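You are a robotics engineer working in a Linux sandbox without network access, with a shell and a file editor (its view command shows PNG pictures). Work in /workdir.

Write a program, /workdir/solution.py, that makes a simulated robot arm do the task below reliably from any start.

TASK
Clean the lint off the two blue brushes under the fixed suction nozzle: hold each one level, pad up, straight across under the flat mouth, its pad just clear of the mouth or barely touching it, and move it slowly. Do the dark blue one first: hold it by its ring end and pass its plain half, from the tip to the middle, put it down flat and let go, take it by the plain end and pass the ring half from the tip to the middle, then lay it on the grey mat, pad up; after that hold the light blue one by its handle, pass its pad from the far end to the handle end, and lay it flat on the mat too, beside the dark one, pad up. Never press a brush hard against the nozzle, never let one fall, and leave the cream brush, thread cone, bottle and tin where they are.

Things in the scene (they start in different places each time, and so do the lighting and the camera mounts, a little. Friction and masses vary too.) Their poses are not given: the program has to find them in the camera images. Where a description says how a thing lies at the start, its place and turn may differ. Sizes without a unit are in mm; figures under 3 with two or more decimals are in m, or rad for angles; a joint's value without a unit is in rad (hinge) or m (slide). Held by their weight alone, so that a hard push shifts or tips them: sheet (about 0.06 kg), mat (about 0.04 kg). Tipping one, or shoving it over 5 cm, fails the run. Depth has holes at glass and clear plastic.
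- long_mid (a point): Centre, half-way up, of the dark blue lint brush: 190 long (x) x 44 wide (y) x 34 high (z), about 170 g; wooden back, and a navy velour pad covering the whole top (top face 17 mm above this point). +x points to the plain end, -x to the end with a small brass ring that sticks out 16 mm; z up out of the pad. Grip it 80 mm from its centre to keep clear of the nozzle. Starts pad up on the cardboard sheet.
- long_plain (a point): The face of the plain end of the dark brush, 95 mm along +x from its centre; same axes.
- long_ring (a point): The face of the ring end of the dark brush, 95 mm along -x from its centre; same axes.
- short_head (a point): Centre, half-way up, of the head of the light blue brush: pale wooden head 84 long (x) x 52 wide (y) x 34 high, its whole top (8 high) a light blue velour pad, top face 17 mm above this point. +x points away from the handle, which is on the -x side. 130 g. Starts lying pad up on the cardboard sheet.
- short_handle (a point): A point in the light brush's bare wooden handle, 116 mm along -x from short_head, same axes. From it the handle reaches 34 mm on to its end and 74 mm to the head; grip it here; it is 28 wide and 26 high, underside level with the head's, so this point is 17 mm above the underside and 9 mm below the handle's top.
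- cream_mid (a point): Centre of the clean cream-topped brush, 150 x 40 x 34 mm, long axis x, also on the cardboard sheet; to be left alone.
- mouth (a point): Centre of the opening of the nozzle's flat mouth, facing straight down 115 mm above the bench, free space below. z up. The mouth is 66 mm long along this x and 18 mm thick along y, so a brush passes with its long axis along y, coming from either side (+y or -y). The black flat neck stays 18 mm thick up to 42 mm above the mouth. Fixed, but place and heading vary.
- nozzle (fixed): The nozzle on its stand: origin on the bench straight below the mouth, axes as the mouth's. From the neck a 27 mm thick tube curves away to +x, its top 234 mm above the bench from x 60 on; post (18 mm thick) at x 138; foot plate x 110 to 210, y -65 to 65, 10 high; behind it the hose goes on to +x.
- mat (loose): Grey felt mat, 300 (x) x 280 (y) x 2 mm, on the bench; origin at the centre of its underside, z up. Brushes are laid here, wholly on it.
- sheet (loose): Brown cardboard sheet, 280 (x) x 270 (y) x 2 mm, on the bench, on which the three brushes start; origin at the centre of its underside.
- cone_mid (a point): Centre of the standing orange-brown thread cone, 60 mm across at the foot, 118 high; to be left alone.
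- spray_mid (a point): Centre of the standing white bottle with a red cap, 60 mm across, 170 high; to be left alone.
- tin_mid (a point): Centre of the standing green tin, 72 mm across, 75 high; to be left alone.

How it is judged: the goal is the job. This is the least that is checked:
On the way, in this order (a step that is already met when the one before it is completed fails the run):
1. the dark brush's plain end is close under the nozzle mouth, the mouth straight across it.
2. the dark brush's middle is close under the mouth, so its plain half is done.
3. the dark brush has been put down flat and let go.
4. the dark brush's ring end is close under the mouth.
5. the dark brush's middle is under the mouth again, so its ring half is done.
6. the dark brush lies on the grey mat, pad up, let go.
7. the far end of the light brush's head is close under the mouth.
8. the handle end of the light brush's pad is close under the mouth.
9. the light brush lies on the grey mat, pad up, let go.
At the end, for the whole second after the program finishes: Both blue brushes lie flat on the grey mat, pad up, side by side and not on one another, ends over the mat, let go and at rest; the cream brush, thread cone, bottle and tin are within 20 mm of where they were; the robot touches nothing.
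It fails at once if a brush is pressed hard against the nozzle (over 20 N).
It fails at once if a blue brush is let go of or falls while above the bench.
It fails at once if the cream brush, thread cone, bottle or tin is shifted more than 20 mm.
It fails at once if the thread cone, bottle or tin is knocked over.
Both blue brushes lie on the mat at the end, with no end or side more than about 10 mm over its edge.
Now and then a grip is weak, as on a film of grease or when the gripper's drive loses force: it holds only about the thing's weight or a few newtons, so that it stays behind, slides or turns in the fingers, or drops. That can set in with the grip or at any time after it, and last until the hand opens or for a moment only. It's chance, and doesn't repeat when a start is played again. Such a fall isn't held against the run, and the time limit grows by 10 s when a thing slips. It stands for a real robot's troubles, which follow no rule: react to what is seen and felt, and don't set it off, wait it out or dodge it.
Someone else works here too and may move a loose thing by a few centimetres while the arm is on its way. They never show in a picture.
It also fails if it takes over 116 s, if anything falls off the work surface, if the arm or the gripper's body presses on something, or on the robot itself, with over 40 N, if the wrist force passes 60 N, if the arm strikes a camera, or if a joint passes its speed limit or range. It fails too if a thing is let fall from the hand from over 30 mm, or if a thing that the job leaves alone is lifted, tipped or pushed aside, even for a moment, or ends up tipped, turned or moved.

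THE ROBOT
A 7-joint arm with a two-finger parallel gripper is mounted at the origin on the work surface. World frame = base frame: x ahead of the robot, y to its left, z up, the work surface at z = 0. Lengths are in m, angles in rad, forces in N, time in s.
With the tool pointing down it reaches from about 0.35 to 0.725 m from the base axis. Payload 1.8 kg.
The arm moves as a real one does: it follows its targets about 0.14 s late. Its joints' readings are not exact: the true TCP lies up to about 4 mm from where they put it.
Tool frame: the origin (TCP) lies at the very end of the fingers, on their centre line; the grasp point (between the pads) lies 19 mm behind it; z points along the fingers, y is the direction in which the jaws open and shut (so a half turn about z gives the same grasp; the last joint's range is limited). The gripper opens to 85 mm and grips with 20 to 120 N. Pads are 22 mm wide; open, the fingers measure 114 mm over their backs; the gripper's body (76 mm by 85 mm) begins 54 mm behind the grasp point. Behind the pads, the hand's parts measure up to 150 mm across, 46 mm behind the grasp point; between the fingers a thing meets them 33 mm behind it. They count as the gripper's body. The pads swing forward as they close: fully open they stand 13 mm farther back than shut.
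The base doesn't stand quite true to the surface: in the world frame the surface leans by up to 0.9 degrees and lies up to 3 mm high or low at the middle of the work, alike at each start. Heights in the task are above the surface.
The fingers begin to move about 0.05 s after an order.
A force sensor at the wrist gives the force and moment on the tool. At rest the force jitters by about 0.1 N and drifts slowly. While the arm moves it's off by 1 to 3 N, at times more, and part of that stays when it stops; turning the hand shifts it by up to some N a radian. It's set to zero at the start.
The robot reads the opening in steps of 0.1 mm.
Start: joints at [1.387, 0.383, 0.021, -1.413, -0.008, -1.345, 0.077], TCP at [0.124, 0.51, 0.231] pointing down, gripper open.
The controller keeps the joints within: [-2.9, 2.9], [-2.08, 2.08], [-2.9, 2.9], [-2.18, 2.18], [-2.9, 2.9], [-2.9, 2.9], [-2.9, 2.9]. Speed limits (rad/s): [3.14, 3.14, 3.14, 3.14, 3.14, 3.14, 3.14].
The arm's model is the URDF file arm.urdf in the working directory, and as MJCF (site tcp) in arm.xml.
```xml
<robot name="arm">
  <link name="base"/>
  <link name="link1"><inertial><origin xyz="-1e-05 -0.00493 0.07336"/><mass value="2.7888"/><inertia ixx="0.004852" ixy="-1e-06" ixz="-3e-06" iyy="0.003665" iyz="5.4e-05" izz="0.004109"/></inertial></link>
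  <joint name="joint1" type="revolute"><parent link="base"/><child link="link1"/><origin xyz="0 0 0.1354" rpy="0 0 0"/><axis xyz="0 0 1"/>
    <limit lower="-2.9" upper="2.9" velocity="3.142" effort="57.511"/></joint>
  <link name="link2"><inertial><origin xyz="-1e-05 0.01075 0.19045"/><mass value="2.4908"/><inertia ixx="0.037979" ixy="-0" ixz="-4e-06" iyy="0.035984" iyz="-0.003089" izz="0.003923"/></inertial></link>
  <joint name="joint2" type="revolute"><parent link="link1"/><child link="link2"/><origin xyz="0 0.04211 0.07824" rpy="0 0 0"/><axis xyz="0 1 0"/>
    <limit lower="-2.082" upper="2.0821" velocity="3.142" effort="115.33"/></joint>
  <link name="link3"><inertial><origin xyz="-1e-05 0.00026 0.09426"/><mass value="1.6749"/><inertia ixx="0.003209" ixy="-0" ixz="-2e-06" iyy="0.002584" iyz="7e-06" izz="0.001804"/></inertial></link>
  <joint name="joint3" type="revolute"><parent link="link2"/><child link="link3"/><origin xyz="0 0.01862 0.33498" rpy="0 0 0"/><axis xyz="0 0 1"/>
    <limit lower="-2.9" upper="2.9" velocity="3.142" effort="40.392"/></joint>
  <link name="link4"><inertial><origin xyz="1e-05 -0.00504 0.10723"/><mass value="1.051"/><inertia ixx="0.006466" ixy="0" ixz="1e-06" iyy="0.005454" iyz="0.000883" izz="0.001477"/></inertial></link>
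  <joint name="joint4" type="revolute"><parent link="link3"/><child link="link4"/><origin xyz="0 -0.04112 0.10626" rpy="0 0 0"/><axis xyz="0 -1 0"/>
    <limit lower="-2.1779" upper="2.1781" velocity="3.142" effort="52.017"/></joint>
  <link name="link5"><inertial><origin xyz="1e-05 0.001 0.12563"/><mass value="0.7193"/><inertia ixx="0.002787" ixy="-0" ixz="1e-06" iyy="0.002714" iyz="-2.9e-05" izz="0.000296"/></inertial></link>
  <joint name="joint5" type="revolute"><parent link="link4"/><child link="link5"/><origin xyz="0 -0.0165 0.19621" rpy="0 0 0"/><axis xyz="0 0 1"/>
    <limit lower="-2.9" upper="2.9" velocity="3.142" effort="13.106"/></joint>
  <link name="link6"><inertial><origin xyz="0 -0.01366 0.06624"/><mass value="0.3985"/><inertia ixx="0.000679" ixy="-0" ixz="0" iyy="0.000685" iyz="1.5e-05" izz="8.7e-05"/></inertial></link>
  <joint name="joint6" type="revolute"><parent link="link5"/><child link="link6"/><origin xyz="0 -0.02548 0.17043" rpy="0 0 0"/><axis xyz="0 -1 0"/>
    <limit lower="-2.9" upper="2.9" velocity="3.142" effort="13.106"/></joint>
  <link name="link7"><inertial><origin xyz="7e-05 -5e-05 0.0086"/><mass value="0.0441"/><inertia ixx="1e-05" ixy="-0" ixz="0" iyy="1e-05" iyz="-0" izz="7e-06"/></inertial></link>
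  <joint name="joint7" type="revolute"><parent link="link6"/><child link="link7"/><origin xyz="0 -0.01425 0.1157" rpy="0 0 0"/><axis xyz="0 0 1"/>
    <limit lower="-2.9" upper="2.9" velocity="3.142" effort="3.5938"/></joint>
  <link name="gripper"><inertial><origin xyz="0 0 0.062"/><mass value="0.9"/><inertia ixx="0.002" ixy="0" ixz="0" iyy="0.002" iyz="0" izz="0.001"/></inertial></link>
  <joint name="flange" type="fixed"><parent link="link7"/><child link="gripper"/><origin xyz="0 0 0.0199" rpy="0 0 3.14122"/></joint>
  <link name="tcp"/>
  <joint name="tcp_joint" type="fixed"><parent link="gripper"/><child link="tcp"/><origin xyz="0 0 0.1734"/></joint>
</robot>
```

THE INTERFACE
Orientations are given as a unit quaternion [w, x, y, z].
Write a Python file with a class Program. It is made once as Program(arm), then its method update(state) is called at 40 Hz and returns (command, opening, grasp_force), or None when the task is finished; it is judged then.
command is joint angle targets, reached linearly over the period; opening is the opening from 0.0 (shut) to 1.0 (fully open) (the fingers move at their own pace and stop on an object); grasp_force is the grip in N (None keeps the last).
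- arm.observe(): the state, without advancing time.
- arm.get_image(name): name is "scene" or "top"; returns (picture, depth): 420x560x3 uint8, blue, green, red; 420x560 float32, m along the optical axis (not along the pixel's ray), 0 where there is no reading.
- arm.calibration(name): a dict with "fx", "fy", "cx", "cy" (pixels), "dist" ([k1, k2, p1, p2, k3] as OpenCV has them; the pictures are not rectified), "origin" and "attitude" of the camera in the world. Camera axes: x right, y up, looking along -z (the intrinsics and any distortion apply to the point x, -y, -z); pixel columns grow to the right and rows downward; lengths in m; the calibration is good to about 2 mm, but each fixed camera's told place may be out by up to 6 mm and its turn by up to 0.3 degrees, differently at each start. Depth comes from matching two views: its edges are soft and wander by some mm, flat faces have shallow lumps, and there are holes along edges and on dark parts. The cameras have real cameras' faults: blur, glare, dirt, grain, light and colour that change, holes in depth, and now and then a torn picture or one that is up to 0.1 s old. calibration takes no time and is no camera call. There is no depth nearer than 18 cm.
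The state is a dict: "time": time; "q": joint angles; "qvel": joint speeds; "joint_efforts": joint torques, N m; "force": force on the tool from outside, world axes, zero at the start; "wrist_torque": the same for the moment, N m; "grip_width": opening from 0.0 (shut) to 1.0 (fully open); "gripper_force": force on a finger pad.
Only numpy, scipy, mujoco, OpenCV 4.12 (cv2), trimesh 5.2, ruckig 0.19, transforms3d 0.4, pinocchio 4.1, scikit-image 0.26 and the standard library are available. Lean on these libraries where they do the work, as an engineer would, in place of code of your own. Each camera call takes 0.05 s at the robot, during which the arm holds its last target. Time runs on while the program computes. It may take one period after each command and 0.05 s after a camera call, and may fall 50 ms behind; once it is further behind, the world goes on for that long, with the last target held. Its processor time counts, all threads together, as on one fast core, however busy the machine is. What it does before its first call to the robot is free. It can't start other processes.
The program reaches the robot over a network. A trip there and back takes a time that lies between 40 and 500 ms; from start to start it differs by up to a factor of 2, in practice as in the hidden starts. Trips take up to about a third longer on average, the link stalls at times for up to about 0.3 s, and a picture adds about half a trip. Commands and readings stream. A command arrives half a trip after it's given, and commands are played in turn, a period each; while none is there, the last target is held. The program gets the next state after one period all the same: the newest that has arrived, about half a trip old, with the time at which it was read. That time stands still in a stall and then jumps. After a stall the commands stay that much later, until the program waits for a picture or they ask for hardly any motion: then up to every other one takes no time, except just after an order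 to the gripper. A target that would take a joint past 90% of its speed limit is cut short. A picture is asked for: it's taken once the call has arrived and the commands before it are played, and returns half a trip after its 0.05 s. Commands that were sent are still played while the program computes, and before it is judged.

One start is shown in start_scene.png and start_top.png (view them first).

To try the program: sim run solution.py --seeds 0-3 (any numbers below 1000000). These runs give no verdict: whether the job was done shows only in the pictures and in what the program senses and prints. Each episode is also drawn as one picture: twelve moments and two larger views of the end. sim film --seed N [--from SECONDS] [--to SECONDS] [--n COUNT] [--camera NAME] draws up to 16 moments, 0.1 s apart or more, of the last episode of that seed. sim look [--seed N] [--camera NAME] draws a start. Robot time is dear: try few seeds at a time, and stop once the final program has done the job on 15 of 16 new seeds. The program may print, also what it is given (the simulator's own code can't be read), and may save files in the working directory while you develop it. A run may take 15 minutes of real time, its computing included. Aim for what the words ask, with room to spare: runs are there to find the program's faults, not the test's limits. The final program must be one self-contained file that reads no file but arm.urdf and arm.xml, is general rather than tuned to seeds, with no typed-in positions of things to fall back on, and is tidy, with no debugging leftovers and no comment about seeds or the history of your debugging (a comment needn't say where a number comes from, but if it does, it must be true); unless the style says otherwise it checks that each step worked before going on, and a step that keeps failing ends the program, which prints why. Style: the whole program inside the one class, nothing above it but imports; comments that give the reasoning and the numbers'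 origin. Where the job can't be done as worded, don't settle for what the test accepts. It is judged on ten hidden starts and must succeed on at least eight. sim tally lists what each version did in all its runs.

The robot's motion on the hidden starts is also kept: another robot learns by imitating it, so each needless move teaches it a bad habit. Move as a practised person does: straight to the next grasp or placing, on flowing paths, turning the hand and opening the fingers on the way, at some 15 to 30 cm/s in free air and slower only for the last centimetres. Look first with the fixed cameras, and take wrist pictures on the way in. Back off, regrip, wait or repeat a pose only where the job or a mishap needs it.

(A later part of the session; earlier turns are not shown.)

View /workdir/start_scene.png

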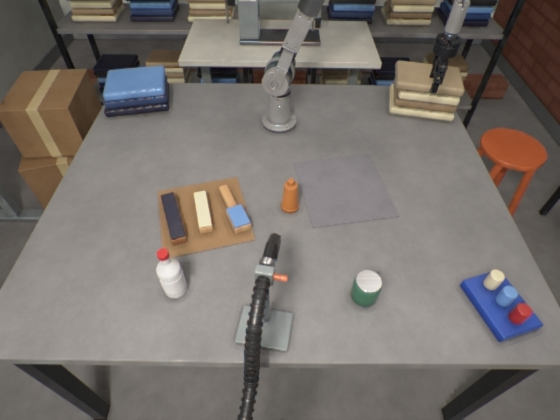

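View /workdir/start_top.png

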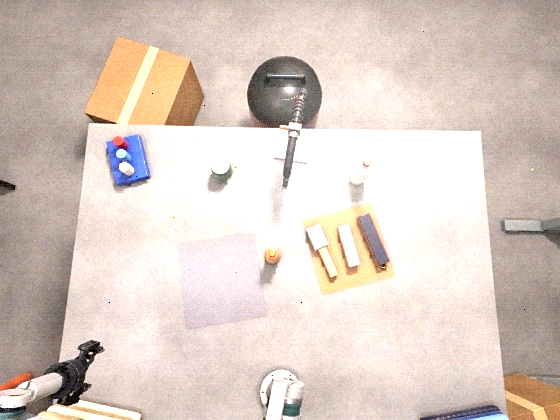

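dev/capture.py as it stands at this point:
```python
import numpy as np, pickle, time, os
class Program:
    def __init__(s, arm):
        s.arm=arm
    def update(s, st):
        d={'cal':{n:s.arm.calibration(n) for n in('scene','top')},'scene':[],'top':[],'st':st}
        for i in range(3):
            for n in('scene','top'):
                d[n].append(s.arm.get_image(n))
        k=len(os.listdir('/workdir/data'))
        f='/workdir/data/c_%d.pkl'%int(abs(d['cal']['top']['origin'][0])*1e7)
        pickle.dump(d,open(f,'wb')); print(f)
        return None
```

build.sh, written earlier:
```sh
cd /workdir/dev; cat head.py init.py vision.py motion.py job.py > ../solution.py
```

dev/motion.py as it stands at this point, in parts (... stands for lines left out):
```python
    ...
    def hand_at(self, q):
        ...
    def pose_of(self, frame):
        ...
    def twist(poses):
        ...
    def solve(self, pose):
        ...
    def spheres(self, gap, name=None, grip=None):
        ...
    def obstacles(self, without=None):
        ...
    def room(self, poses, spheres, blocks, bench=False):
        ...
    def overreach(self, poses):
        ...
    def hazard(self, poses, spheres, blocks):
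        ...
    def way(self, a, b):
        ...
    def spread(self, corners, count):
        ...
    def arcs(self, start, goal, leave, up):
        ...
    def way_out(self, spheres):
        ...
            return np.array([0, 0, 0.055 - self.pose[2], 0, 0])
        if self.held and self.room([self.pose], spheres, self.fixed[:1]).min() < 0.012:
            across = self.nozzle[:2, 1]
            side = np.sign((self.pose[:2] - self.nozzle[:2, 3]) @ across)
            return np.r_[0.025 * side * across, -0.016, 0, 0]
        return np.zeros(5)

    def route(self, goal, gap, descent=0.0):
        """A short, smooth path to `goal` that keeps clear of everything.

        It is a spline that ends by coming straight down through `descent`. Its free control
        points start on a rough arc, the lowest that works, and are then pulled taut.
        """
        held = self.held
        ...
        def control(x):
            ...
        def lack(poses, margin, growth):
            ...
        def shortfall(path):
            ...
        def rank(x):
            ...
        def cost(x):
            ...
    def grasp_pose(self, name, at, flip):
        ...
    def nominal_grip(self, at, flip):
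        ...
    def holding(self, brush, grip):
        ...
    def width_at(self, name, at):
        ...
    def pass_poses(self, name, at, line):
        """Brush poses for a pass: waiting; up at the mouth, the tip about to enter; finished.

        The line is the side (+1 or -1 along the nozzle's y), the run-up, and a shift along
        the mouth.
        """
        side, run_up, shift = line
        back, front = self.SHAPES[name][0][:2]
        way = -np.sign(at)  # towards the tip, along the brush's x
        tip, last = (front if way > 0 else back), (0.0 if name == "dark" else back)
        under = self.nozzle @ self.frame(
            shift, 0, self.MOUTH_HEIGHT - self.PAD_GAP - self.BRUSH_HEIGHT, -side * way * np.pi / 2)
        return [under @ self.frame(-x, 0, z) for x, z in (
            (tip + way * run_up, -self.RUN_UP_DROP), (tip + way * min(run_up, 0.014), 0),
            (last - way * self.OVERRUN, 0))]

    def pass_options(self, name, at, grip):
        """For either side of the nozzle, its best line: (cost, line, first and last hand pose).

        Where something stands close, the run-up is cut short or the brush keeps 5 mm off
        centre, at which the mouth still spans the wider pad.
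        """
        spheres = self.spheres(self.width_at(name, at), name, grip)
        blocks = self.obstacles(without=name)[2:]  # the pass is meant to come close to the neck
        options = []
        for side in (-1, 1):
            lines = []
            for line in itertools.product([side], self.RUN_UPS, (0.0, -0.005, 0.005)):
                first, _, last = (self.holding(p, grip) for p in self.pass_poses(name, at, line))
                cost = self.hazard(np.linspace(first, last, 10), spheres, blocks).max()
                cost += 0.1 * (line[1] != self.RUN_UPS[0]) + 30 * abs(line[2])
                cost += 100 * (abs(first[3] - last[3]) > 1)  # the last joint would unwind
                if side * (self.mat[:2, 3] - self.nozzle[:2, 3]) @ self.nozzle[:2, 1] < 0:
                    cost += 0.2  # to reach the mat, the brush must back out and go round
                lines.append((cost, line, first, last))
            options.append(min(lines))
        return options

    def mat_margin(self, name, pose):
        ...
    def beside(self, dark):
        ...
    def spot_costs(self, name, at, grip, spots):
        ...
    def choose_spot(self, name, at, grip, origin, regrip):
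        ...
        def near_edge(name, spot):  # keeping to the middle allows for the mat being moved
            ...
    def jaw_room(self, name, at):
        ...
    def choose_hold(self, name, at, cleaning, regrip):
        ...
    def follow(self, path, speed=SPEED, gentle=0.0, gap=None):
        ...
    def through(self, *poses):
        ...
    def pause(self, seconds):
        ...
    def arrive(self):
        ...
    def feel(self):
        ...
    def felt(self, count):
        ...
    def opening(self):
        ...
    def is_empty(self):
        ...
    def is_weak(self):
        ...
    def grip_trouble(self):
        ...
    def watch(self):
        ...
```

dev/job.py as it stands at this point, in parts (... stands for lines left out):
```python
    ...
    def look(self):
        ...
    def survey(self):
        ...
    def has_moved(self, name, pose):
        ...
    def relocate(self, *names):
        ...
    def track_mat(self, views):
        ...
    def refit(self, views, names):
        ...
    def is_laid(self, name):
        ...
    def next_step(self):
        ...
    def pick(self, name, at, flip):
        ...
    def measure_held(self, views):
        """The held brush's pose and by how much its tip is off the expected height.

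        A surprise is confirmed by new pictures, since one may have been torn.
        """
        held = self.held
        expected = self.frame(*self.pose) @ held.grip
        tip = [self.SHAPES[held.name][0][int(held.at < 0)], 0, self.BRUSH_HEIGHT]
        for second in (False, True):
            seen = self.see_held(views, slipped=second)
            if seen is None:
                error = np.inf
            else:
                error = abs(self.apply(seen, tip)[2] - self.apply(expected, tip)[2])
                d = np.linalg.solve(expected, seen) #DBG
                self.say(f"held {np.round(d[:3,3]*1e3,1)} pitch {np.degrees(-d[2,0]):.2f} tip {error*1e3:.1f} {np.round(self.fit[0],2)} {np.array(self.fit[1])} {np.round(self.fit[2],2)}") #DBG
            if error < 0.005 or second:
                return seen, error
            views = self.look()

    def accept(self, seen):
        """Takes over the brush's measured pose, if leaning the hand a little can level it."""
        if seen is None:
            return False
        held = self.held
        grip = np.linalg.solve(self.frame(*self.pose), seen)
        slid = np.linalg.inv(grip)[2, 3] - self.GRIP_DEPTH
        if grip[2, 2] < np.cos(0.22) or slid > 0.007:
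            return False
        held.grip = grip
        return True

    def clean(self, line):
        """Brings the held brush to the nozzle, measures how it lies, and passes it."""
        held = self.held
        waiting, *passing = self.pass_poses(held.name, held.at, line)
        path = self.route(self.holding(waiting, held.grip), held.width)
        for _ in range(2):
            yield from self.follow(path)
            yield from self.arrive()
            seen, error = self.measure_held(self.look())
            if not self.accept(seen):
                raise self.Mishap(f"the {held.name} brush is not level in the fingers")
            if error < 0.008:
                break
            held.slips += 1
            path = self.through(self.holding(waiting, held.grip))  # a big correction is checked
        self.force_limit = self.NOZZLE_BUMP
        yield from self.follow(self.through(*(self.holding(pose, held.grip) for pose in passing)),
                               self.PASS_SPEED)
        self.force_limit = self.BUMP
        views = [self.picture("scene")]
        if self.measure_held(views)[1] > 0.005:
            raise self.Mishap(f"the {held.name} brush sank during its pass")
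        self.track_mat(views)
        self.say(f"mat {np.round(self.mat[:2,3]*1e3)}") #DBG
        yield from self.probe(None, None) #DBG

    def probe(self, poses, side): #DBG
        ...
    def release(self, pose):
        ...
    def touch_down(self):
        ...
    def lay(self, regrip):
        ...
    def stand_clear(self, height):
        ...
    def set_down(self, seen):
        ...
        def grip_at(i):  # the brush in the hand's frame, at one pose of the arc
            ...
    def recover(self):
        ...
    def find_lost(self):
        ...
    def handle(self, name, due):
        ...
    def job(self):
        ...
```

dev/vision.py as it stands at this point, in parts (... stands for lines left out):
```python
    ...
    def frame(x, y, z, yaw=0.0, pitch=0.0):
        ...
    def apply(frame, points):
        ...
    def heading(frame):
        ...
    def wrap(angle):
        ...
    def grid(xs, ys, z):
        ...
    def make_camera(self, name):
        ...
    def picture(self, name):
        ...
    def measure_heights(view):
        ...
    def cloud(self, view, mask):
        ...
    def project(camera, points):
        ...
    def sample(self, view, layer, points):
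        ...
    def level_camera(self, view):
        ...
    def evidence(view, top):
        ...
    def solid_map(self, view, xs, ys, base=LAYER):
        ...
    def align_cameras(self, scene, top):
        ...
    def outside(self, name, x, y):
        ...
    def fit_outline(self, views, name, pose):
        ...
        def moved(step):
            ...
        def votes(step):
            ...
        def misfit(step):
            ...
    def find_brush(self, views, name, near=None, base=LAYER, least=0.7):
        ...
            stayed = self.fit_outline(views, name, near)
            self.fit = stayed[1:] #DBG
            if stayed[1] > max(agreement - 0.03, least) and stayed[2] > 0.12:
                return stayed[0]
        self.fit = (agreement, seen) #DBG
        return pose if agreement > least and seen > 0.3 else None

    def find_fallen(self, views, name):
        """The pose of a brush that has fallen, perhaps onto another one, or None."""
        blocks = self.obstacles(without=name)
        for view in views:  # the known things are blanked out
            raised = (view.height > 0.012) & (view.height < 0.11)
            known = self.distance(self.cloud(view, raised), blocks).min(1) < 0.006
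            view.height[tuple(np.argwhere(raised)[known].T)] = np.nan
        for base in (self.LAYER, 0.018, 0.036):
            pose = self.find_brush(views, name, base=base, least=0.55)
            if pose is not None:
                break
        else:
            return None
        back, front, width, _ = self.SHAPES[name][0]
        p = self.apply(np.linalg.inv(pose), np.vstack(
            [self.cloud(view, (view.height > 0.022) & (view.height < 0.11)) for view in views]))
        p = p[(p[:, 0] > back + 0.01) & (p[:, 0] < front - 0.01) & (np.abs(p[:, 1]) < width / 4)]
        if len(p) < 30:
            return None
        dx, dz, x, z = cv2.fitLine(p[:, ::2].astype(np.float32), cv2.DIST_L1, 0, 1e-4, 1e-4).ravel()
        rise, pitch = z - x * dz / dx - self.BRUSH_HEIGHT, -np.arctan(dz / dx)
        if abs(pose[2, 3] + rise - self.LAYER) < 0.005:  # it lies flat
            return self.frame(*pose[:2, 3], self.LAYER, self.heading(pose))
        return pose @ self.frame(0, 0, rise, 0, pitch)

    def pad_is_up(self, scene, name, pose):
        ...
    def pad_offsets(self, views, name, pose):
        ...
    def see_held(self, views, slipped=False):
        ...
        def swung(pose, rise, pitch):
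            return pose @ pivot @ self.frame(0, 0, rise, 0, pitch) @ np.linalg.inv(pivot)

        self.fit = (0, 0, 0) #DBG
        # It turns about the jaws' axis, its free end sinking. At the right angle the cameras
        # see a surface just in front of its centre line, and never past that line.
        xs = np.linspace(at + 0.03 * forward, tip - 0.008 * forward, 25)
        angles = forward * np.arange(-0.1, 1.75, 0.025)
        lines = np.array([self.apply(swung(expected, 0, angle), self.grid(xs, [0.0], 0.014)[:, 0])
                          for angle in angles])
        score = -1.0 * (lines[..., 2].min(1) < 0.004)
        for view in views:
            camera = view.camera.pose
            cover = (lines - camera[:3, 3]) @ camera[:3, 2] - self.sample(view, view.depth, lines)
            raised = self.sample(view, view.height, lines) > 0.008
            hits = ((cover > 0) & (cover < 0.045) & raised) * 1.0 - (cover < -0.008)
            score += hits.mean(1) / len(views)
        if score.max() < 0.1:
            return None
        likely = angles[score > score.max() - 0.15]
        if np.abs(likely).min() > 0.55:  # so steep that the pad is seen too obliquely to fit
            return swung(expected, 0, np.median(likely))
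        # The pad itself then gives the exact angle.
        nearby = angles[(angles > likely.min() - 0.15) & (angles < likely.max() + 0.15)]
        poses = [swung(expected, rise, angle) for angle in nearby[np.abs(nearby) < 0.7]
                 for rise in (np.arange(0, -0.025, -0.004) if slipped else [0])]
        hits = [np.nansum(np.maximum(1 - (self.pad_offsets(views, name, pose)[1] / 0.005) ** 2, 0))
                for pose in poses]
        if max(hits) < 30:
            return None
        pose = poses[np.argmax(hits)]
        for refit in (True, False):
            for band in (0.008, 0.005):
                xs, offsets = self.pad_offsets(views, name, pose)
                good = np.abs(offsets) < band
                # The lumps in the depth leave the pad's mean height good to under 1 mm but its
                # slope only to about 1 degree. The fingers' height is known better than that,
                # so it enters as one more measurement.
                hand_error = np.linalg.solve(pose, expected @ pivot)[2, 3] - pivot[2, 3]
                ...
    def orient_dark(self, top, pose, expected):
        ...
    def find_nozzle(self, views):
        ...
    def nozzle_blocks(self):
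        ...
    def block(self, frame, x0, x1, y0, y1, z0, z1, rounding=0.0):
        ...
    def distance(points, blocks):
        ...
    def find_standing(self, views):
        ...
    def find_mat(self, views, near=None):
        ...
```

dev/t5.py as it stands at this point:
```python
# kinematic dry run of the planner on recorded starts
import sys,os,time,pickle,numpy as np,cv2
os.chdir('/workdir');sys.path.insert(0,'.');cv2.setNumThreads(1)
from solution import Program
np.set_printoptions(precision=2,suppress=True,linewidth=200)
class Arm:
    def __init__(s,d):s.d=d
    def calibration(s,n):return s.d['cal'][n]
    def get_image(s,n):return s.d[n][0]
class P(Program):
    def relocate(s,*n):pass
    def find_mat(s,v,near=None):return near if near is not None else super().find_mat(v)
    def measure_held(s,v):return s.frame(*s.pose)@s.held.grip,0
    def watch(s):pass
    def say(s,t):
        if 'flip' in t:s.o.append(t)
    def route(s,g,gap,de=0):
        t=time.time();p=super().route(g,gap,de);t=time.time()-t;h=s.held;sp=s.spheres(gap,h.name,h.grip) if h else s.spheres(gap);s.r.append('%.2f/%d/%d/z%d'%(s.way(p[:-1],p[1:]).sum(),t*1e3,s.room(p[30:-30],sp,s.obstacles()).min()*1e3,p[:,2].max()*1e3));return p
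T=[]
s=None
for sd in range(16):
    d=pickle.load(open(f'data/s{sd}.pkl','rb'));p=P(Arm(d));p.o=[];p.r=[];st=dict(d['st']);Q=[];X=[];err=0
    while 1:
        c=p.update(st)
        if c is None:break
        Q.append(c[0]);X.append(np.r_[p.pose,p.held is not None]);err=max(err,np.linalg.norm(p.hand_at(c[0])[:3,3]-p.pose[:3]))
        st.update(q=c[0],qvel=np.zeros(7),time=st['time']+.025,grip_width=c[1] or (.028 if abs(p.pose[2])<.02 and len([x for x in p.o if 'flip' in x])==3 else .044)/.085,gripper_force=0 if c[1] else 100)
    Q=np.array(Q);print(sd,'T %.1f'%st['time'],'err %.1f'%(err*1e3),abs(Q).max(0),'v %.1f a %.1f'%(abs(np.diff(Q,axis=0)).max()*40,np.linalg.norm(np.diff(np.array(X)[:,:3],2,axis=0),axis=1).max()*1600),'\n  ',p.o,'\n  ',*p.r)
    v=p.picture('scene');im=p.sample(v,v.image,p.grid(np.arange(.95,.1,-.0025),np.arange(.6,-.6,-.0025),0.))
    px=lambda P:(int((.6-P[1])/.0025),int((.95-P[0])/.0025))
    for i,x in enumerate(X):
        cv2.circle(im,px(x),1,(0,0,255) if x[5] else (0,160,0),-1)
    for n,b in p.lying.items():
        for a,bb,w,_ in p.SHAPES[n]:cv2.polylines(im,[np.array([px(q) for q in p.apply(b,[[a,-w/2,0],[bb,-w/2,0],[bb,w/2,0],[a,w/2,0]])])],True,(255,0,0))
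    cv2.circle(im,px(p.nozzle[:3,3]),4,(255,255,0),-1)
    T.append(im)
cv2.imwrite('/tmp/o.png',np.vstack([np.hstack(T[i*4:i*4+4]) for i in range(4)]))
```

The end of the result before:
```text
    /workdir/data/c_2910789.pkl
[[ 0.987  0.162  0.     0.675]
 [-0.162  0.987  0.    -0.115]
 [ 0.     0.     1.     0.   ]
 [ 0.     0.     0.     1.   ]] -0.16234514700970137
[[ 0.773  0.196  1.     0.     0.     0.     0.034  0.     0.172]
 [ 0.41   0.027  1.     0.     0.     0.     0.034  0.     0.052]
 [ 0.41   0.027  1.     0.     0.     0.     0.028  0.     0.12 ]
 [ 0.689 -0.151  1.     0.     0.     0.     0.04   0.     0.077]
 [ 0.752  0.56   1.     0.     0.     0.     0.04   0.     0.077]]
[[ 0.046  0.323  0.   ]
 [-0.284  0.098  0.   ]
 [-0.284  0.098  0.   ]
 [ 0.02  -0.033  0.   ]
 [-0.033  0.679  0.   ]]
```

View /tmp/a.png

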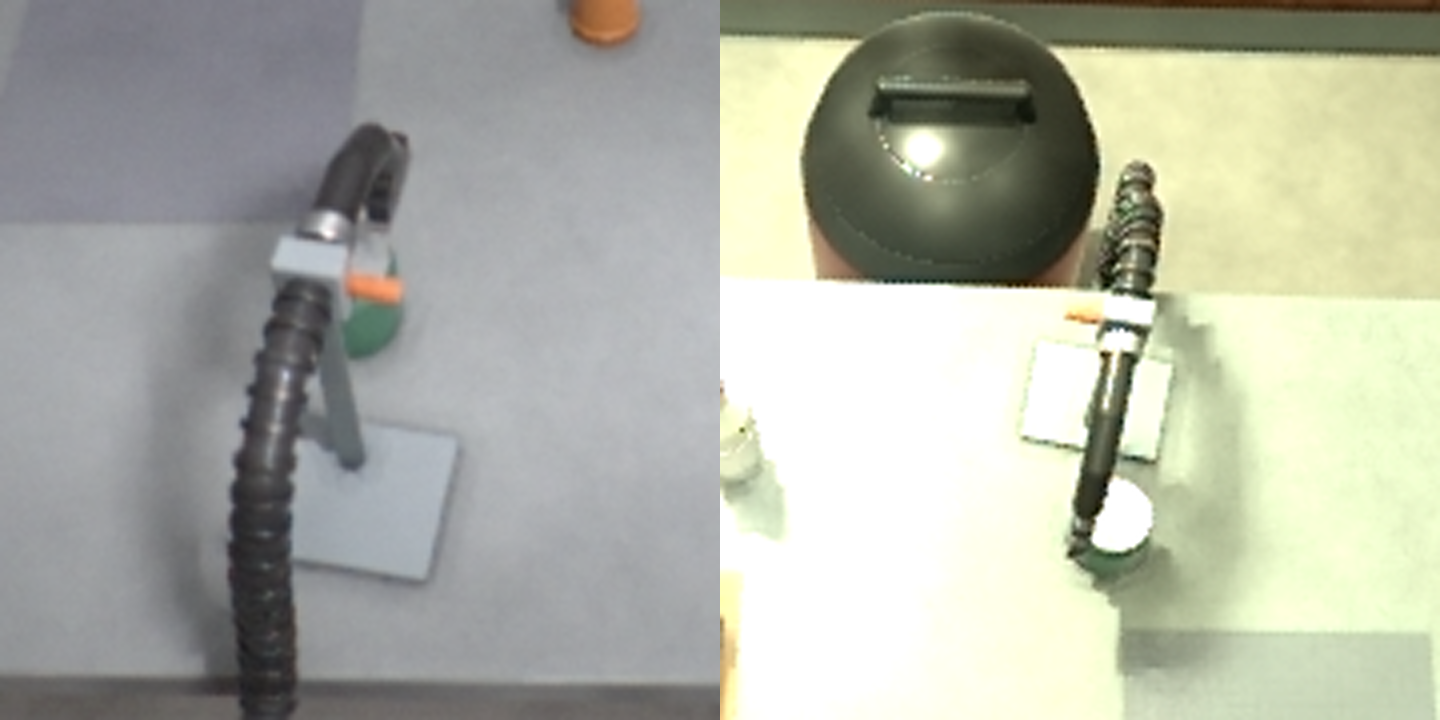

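```bash
cd /workdir; time sim look --seed 200 --camera top; for i in $(seq 201 247); do sim look --seed $i --camera top >/dev/null; done; ls pics | grep -i look | head -3; ls -t pics | head -3
```

```text
picture: /workdir/pics/look_5.png
look_1.png
look_10.png
look_11.png
look_52.png
look_51.png
look_50.png

real	0m3.684s
user	0m0.028s
sys	0m0.021s
```

```bash
cd /workdir; python - <<'P'
import cv2,numpy as np
T=[]
for i in range(5,53):
    im=cv2.imread(f'pics/look_{i}.png');h,w=im.shape[:2]
    c=cv2.resize(im[int(.25*h):int(.72*h),int(.22*w):int(.78*w)],(300,190),interpolation=cv2.INTER_AREA);cv2.putText(c,str(195+i),(2,12),0,.45,(0,255,255));T.append(c)
cv2.imwrite('/tmp/a.png',np.vstack([np.hstack(T[i*6:i*6+6]) for i in range(8)]))
P
```

View /tmp/a.png

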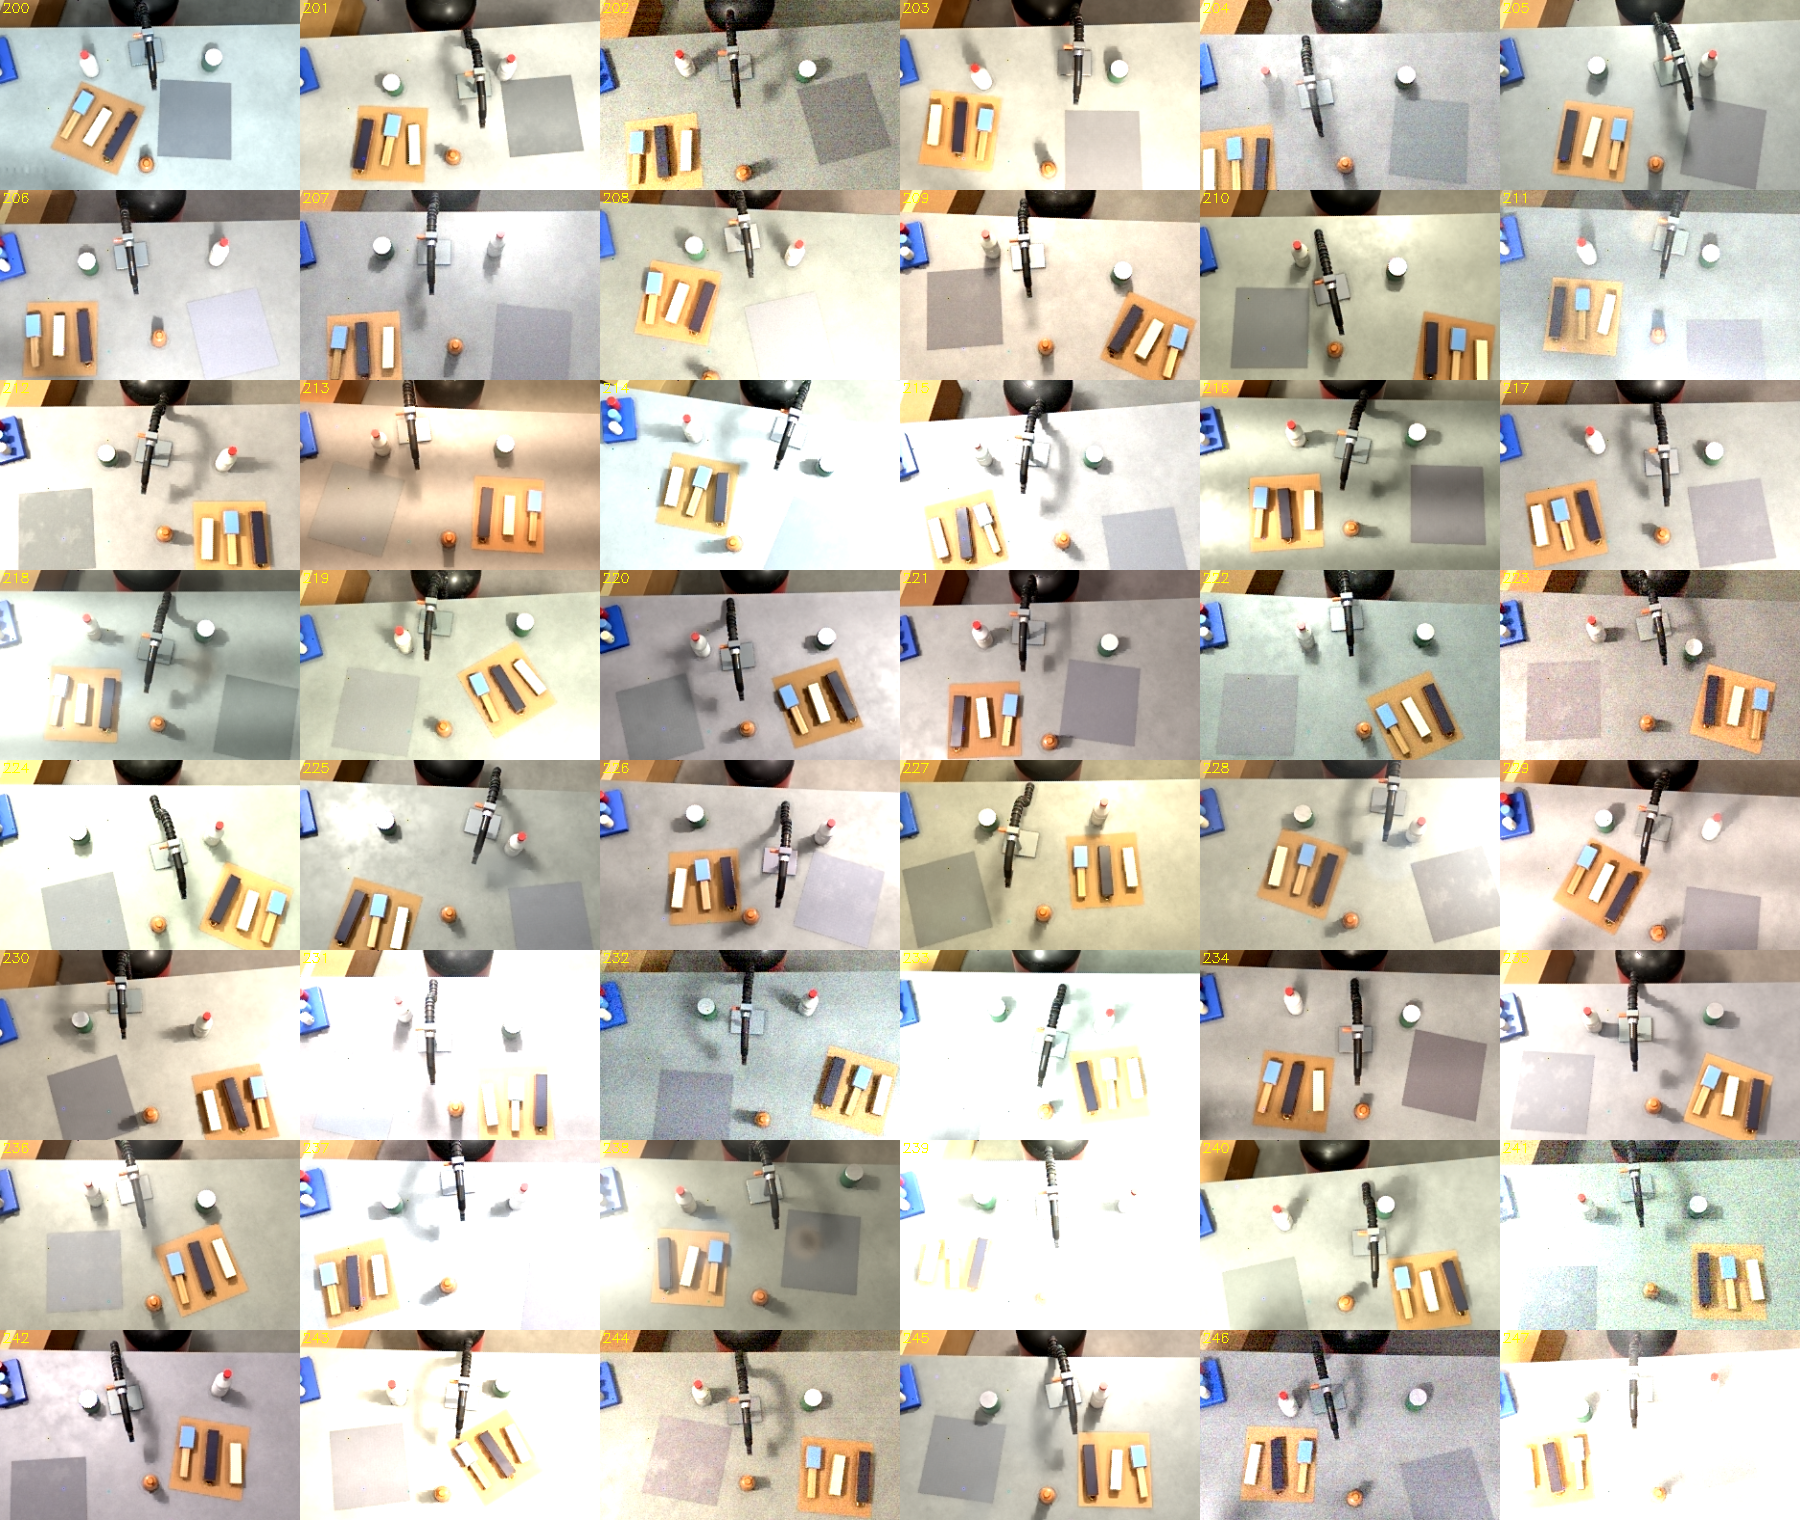

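```bash
cd /workdir; for s in 210 214 219 223 225 228 231 237 239 243 247; do sim run dev/capture.py --seeds $s >/dev/null; mv data/c_*.pkl data/s$s.pkl; done
python - <<'P'
p='dev/head.py'; s=open(p).read()
old=s[s.index("    RUN_UPS ="):s.index("    OVERRUN")]
s=s.replace(old,'''    # Where a brush waits while its pad's height is measured: the tip's distance from the mouth's
    # centre, the height against the pass, and the distance by which it is at the pass's height.
    # The first is the rule; the second is for a cramped place, the third for one over the tin.
    RUN_UPS = ((0.028, -0.005, 0.014), (0.004, -0.005, 0.004), (0.030, 0.015, 0.024))
''')
open(p,'w').write(s)

p='dev/motion.py'; s=open(p).read()
s=s.replace('''        side, run_up, shift = line
''','''        side, (distance, height, entry), shift = line
''')
s=s.replace('''            (tip + way * run_up, -self.RUN_UP_DROP), (tip + way * min(run_up, 0.014), 0),
            (last - way * self.OVERRUN, 0))]''','''            (tip + way * distance, height), (tip + way * entry, 0), (last - way * self.OVERRUN, 0))]''')
s=s.replace("waiting; up at the mouth, the tip about to enter; finished.","waiting; level with the mouth, the tip about to enter; finished.")
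s=s.replace('''                first, _, last = (self.holding(p, grip) for p in self.pass_poses(name, at, line))
                cost = self.hazard(np.linspace(first, last, 10), spheres, blocks).max()
''','''                first, entry, last = (self.holding(pose, grip)
                                      for pose in self.pass_poses(name, at, line))
                hazard = self.hazard([first, *np.linspace(entry, last, 9)], spheres, blocks)
                cost = hazard[0] + hazard[1:].max()
''')
s=s.replace("Where something stands close, the run-up is cut short or the brush keeps 5 mm off\n        centre, at","Where something stands close, another run-up is used or the brush keeps 5 mm off\n        centre, at")
s=s.replace('''    def route(self, goal''','''    def slip_out(self):
        """Frees a brush that has no room to drop away from the mouth, as the tin stands below.

        It slides out level, backwards or towards the base, and then rises clear of the tin.
        """
        held = self.held
        spheres = self.spheres(held.width, held.name, held.grip)
        leave, others = self.way_out(spheres), self.obstacles()[2:]
        now, dropped = self.room([self.pose, self.pose + leave], spheres, others).min(1)
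        if leave[2] >= 0 or dropped > min(now - 0.004, 0.004):
            return
        ways = []
        for step in (leave[:2] / np.linalg.norm(leave[:2]), -self.nozzle[:2, 0]):
            poses = self.pose + np.outer(np.arange(40) * 0.005, [*step, 0, 0, 0])
            end = np.argmax(self.room(poses, spheres, self.fixed[:1]).min(1) > 0.018)
            risen = poses[end] + [0, 0, 0.018, 0, 0]
            hazard = self.hazard([*poses[:end + 1], risen], spheres, others)
            ways.append((hazard.max() + hazard[-1] + 0.005 * end, len(ways), poses[end], risen))
        yield from self.follow(self.through(*min(ways)[2:]), 2 * self.PASS_SPEED)

    def route(self, goal''')
open(p,'w').write(s)

p='dev/job.py'; s=open(p).read()
s=s.replace('''        waiting, *passing = self.pass_poses(held.name, held.at, line)
''','''        waiting, *passing = self.pass_poses(held.name, held.at, line)
        yield from self.slip_out()
''')
s=s.replace('''        held = self.held
        _, goal, spot = self.choose_spot''','''        held = self.held
        yield from self.slip_out()
        _, goal, spot = self.choose_spot''')
open(p,'w').write(s)

p='dev/vision.py'; s=open(p).read()
s=s.replace('''    def find_fallen(self, views, name):
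        """The pose of a brush that has fallen, perhaps onto another one, or None."""
        blocks = self.obstacles(without=name)
        for view in views:  # the known things are blanked out
            raised = (view.height > 0.012) & (view.height < 0.11)
            known = self.distance(self.cloud(view, raised), blocks).min(1) < 0.006
            view.height[tuple(np.argwhere(raised)[known].T)] = np.nan
''','''    def blank(self, views, blocks, low, high):
        """Turns what is seen of known things, between two heights, into holes."""
        for view in views:
            raised = (view.height > low) & (view.height < high)
            known = self.distance(self.cloud(view, raised), blocks).min(1) < 0.006
            view.height[tuple(np.argwhere(raised)[known].T)] = np.nan

    def find_fallen(self, views, name):
        """The pose of a brush that has fallen, perhaps onto another one, or None."""
        self.blank(views, self.obstacles(without=name), 0.012, 0.11)
''')
s=s.replace('''        pose = poses[np.argmax(hits)]
''','''        pose = poses[np.argmax(hits)]
        self.blank(views, self.fixed, 0.05, 0.09)  # the tin's top would draw the outline to it
''')
open(p,'w').write(s)
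P
sh dev/build.sh
sed -e 's/for sd in range(16)/for sd in (105,210,214,219,223,225,228,231,237,239,243,247)/' -e 's/for i in range(4)\]))/for i in range(3)]))/' -e 's/    def relocate(s,\*n):pass/    def relocate(s,*n):pass\n    def track_mat(s,v):pass/' -e "s/    cv2.circle(im,px(p.nozzle/    cv2.polylines(im,[np.array([px(q) for q in p.apply(p.mat,[[-.15,-.14,0],[.15,-.14,0],[.15,.14,0],[-.15,.14,0]])])],True,(0,255,255))\n    for b in p.fixed[7:]:cv2.circle(im,px(b),int(b[6]\/.0025),(255,0,255))\n    print('   rel',(p.apply(np.linalg.inv(p.nozzle),np.c_[np.array(p.fixed)[7:,:2],np.array(p.fixed)[7:,8]])*1e3).round().tolist())\n&/" dev/t5.py > dev/t13.py; python dev/t13.py
```

View /tmp/o.png

```text
[ 0.69 -0.04  0.08 -1.73 -0.  ] [ 0.39 -0.25  0.01  0.    0.  ] [-0.  0.] [0.02 0.01 0.03 0.01 0.03 0.01 0.03 0.01 0.03 0.01] lack 0.014259032461921447 7 [ 0.11 -0.    0.01  0.02] [ 0.69 -0.02  0.07 -1.72 -0.  ] over 0.0 0 noz [ 0.67 -0.12] cone [np.float64(0.7725835947741497), np.float64(0.19597386404176337)]
Giving up: no clear path for the hand
105 T 10.5 err 0.0 [1.4  0.91 0.03 1.83 0.04 1.34 1.92] v 0.8 a 0.8 
   ['dark -0.08 flip 0 (1, 0.028, 0.0) [0.01 0.06]'] 
   0.52/64/55/z236 0.46/76/36/z81
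   rel [[46.0, 323.0, 172.0], [-284.0, 98.0, 52.0], [-284.0, 98.0, 120.0], [20.0, -33.0, 77.0], [-33.0, 679.0, 77.0]]
210 T 42.9 err 0.0 [1.4  0.8  0.03 2.15 0.04 1.34 2.54] v 1.2 a 0.9 
   ['dark -0.08 flip 0 (-1, 0.028, 0.0) [0.01 0.07]', 'dark 0.08 flip 0 (1, 0.028, 0.005) [0.01 0.07]', 'light -0.12 flip 0 (1, 0.028, 0.005) [0.01 0.05]'] 
   0.90/112/75/z236 0.44/80/35/z79 0.76/416/22/z204 0.22/36/34/z67 0.21/67/28/z80 0.33/183/26/z83 0.91/108/24/z147 0.82/387/23/z177 0.38/118/25/z83 0.07/44/45/z80
   rel [[298.0, 81.0, 172.0], [173.0, -251.0, 77.0], [370.0, 462.0, 77.0], [-67.0, 40.0, 52.0], [-67.0, 40.0, 120.0]]
214 T 40.2 err 0.0 [1.4  1.04 0.03 2.1  0.03 1.44 2.01] v 1.2 a 0.9 
   ['dark -0.08 flip 0 (1, 0.028, 0.0) [0.01 0.07]', 'dark 0.08 flip 0 (1, 0.028, 0.0) [0.01 0.07]', 'light -0.12 flip 0 (1, 0.028, 0.0) [0.01 0.05]'] 
   0.60/66/43/z236 0.46/97/29/z79 0.53/155/26/z83 0.22/42/34/z67 0.54/185/25/z79 0.40/192/25/z84 0.53/40/35/z67 0.42/58/33/z79 0.44/173/25/z84 0.07/44/45/z80
   rel [[24.0, 347.0, 172.0], [75.0, -173.0, 77.0], [-322.0, 52.0, 52.0], [-322.0, 52.0, 120.0], [-67.0, 618.0, 77.0]]
219 T 39.1 err 0.0 [1.4  0.81 0.03 2.09 0.04 1.34 2.56] v 1.4 a 0.9 
   ['dark -0.08 flip 0 (-1, 0.028, -0.005) [0.01 0.07]', 'dark 0.08 flip 0 (-1, 0.028, -0.005) [0.01 0.07]', 'light -0.12 flip 3 (-1, 0.028, -0.005) [0.01 0.05]'] 
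   0.87/91/26/z236 0.30/64/33/z80 0.51/233/26/z84 0.22/39/33/z67 0.48/116/25/z79 0.33/141/21/z84 0.45/81/26/z89 0.30/63/31/z79 0.38/130/23/z84 0.07/44/45/z80
   rel [[50.0, 100.0, 172.0], [182.0, -338.0, 77.0], [-250.0, -91.0, 52.0], [-250.0, -91.0, 120.0], [-29.0, 478.0, 77.0]]
223 T 42.1 err 0.0 [1.4  0.85 0.03 2.15 0.04 1.34 1.7 ] v 1.6 a 0.9 
   ['dark -0.08 flip 0 (1, 0.028, -0.005) [0.01 0.07]', 'dark 0.08 flip 0 (1, 0.028, -0.005) [0.01 0.07]', 'light -0.12 flip 0 (1, 0.028, -0.005) [0.01 0.05]'] 
   0.86/63/26/z236 0.51/164/25/z79 0.44/874/29/z83 0.22/33/34/z68 0.37/75/34/z79 0.44/928/26/z84 0.74/42/29/z67 0.65/113/26/z79 0.50/90/27/z83 0.07/45/45/z80
   rel [[169.0, 222.0, 172.0], [27.0, -123.0, 77.0], [-210.0, 102.0, 52.0], [-210.0, 102.0, 120.0], [236.0, 563.0, 77.0]]
225 T 42.1 err 0.0 [1.4  0.87 0.03 2.01 0.04 1.34 2.03] v 1.3 a 0.9 
   ['dark -0.08 flip 3 (1, 0.028, 0.0) [0.01 0.07]', 'dark 0.08 flip 3 (1, 0.028, 0.0) [0.01 0.07]', 'light -0.12 flip 0 (1, 0.028, 0.0) [0.01 0.05]'] 
   0.41/60/59/z236 0.55/70/27/z80 0.55/189/24/z94 0.22/30/33/z68 0.71/150/26/z79 0.49/194/24/z83 0.70/94/25/z144 0.52/60/33/z79 0.54/170/25/z83 0.07/46/45/z80
   rel [[92.0, -135.0, 172.0], [49.0, 349.0, 77.0], [-217.0, 33.0, 52.0], [-217.0, 33.0, 120.0], [-49.0, 662.0, 77.0]]
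228 T 40.9 err 0.0 [1.4  0.95 0.03 1.87 0.03 1.34 2.46] v 1.2 a 0.9 
   ['dark -0.08 flip 3 (1, 0.028, -0.005) [0.01 0.07]', 'dark 0.08 flip 3 (1, 0.028, -0.005) [0.01 0.07]', 'light -0.12 flip 0 (1, 0.028, -0.005) [0.01 0.05]'] 
   0.61/59/69/z236 0.39/74/30/z79 0.50/168/25/z83 0.22/53/34/z67 0.70/195/26/z79 0.45/130/26/z84 0.58/41/39/z67 0.39/65/35/z79 0.50/176/25/z83 0.07/52/45/z80
   rel [[43.0, -115.0, 172.0], [49.0, 303.0, 77.0], [-310.0, 81.0, 52.0], [-310.0, 81.0, 120.0], [-34.0, 668.0, 77.0]]
231 T 42.3 err 0.0 [1.4  0.94 0.03 2.15 0.04 1.34 1.77] v 1.1 a 0.9 
   ['dark -0.08 flip 0 (-1, 0.028, 0.0) [0.01 0.07]', 'dark 0.08 flip 0 (1, 0.028, 0.0) [0.01 0.07]', 'light -0.12 flip 0 (-1, 0.028, 0.0) [0.01 0.05]'] 
   0.92/108/66/z236 0.41/85/28/z79 0.75/422/22/z168 0.22/41/34/z67 0.21/61/29/z80 0.32/141/29/z84 0.79/98/23/z106 0.38/49/32/z79 0.74/357/23/z171 0.07/49/45/z80
   rel [[263.0, 116.0, 172.0], [194.0, -295.0, 77.0], [-105.0, -76.0, 52.0], [-105.0, -76.0, 120.0], [237.0, 476.0, 77.0]]
237 T 43.4 err 0.0 [1.4  0.88 0.03 1.99 0.04 1.34 1.98] v 1.2 a 0.9 
   ['dark -0.08 flip 0 (1, 0.028, 0.0) [0.01 0.07]', 'dark 0.08 flip 0 (1, 0.028, 0.0) [0.01 0.07]', 'light -0.12 flip 0 (1, 0.028, 0.0) [0.01 0.05]'] 
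   0.40/54/53/z236 0.48/64/28/z80 0.65/112/26/z84 0.22/31/33/z67 0.69/107/26/z79 0.55/146/25/z83 0.87/61/25/z144 0.54/57/34/z80 0.59/112/25/z83 0.07/44/45/z80
   rel [[53.0, -218.0, 172.0], [96.0, 256.0, 77.0], [-240.0, 76.0, 52.0], [-240.0, 76.0, 120.0], [127.0, 562.0, 77.0]]
239 T 38.0 err 0.0 [1.4  0.92 0.03 1.8  0.04 1.34 1.9 ] v 1.5 a 0.9 
   ['dark -0.08 flip 0 (1, 0.028, 0.0) [0.01 0.06]', 'dark 0.08 flip 0 (-1, 0.028, 0.0) [0.01 0.07]', 'light -0.12 flip 0 (1, 0.028, 0.0) [0.01 0.05]'] 
   0.51/53/56/z236 0.32/65/35/z79 0.47/195/20/z108 0.22/30/34/z67 0.19/51/26/z79 0.30/89/27/z84 0.71/66/24/z125 0.39/41/43/z80 0.51/117/23/z83 0.07/32/45/z80
   rel [[139.0, -278.0, 172.0], [208.0, 255.0, 77.0], [-184.0, 58.0, 52.0], [-184.0, 58.0, 120.0], [199.0, 554.0, 77.0]]
243 T 39.6 err 0.0 [1.4  0.87 0.03 2.13 0.04 1.34 1.9 ] v 1.4 a 0.9 
   ['dark -0.08 flip 0 (-1, 0.028, 0.0) [0.01 0.06]', 'dark 0.08 flip 0 (1, 0.028, 0.0) [0.01 0.07]', 'light -0.12 flip 0 (-1, 0.028, 0.0) [0.01 0.05]'] 
   0.85/62/25/z236 0.24/58/28/z79 0.70/147/22/z101 0.22/25/33/z67 0.28/50/35/z80 0.36/115/21/z84 0.47/52/26/z76 0.27/78/23/z79 0.62/136/25/z88 0.07/35/45/z80
   rel [[124.0, 245.0, 172.0], [213.0, -152.0, 77.0], [-219.0, 32.0, 52.0], [-219.0, 32.0, 120.0], [98.0, 605.0, 77.0]]
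247 T 41.1 err 0.0 [1.4  0.94 0.03 1.8  0.04 1.34 2.61] v 1.5 a 0.9 
   ['dark -0.08 flip 0 (-1, 0.028, 0.0) [0.01 0.07]', 'dark 0.08 flip 0 (-1, 0.028, 0.0) [0.01 0.07]', 'light -0.12 flip 3 (1, 0.004, -0.005) [0.01 0.05]'] 
   0.45/66/54/z236 0.64/135/26/z79 0.59/180/25/z84 0.22/31/34/z67 0.69/161/24/z79 1.05/227/23/z84 0.19/33/31/z68 0.40/131/25/z79 0.37/89/28/z83 0.07/45/45/z80
   rel [[143.0, -276.0, 172.0], [62.0, 203.0, 77.0], [-251.0, -77.0, 52.0], [-251.0, -77.0, 120.0], [78.0, 521.0, 77.0]]
Traceback (most recent call last):
  File "<stdin>", line 2, in <module>
ValueError: substring not found
```

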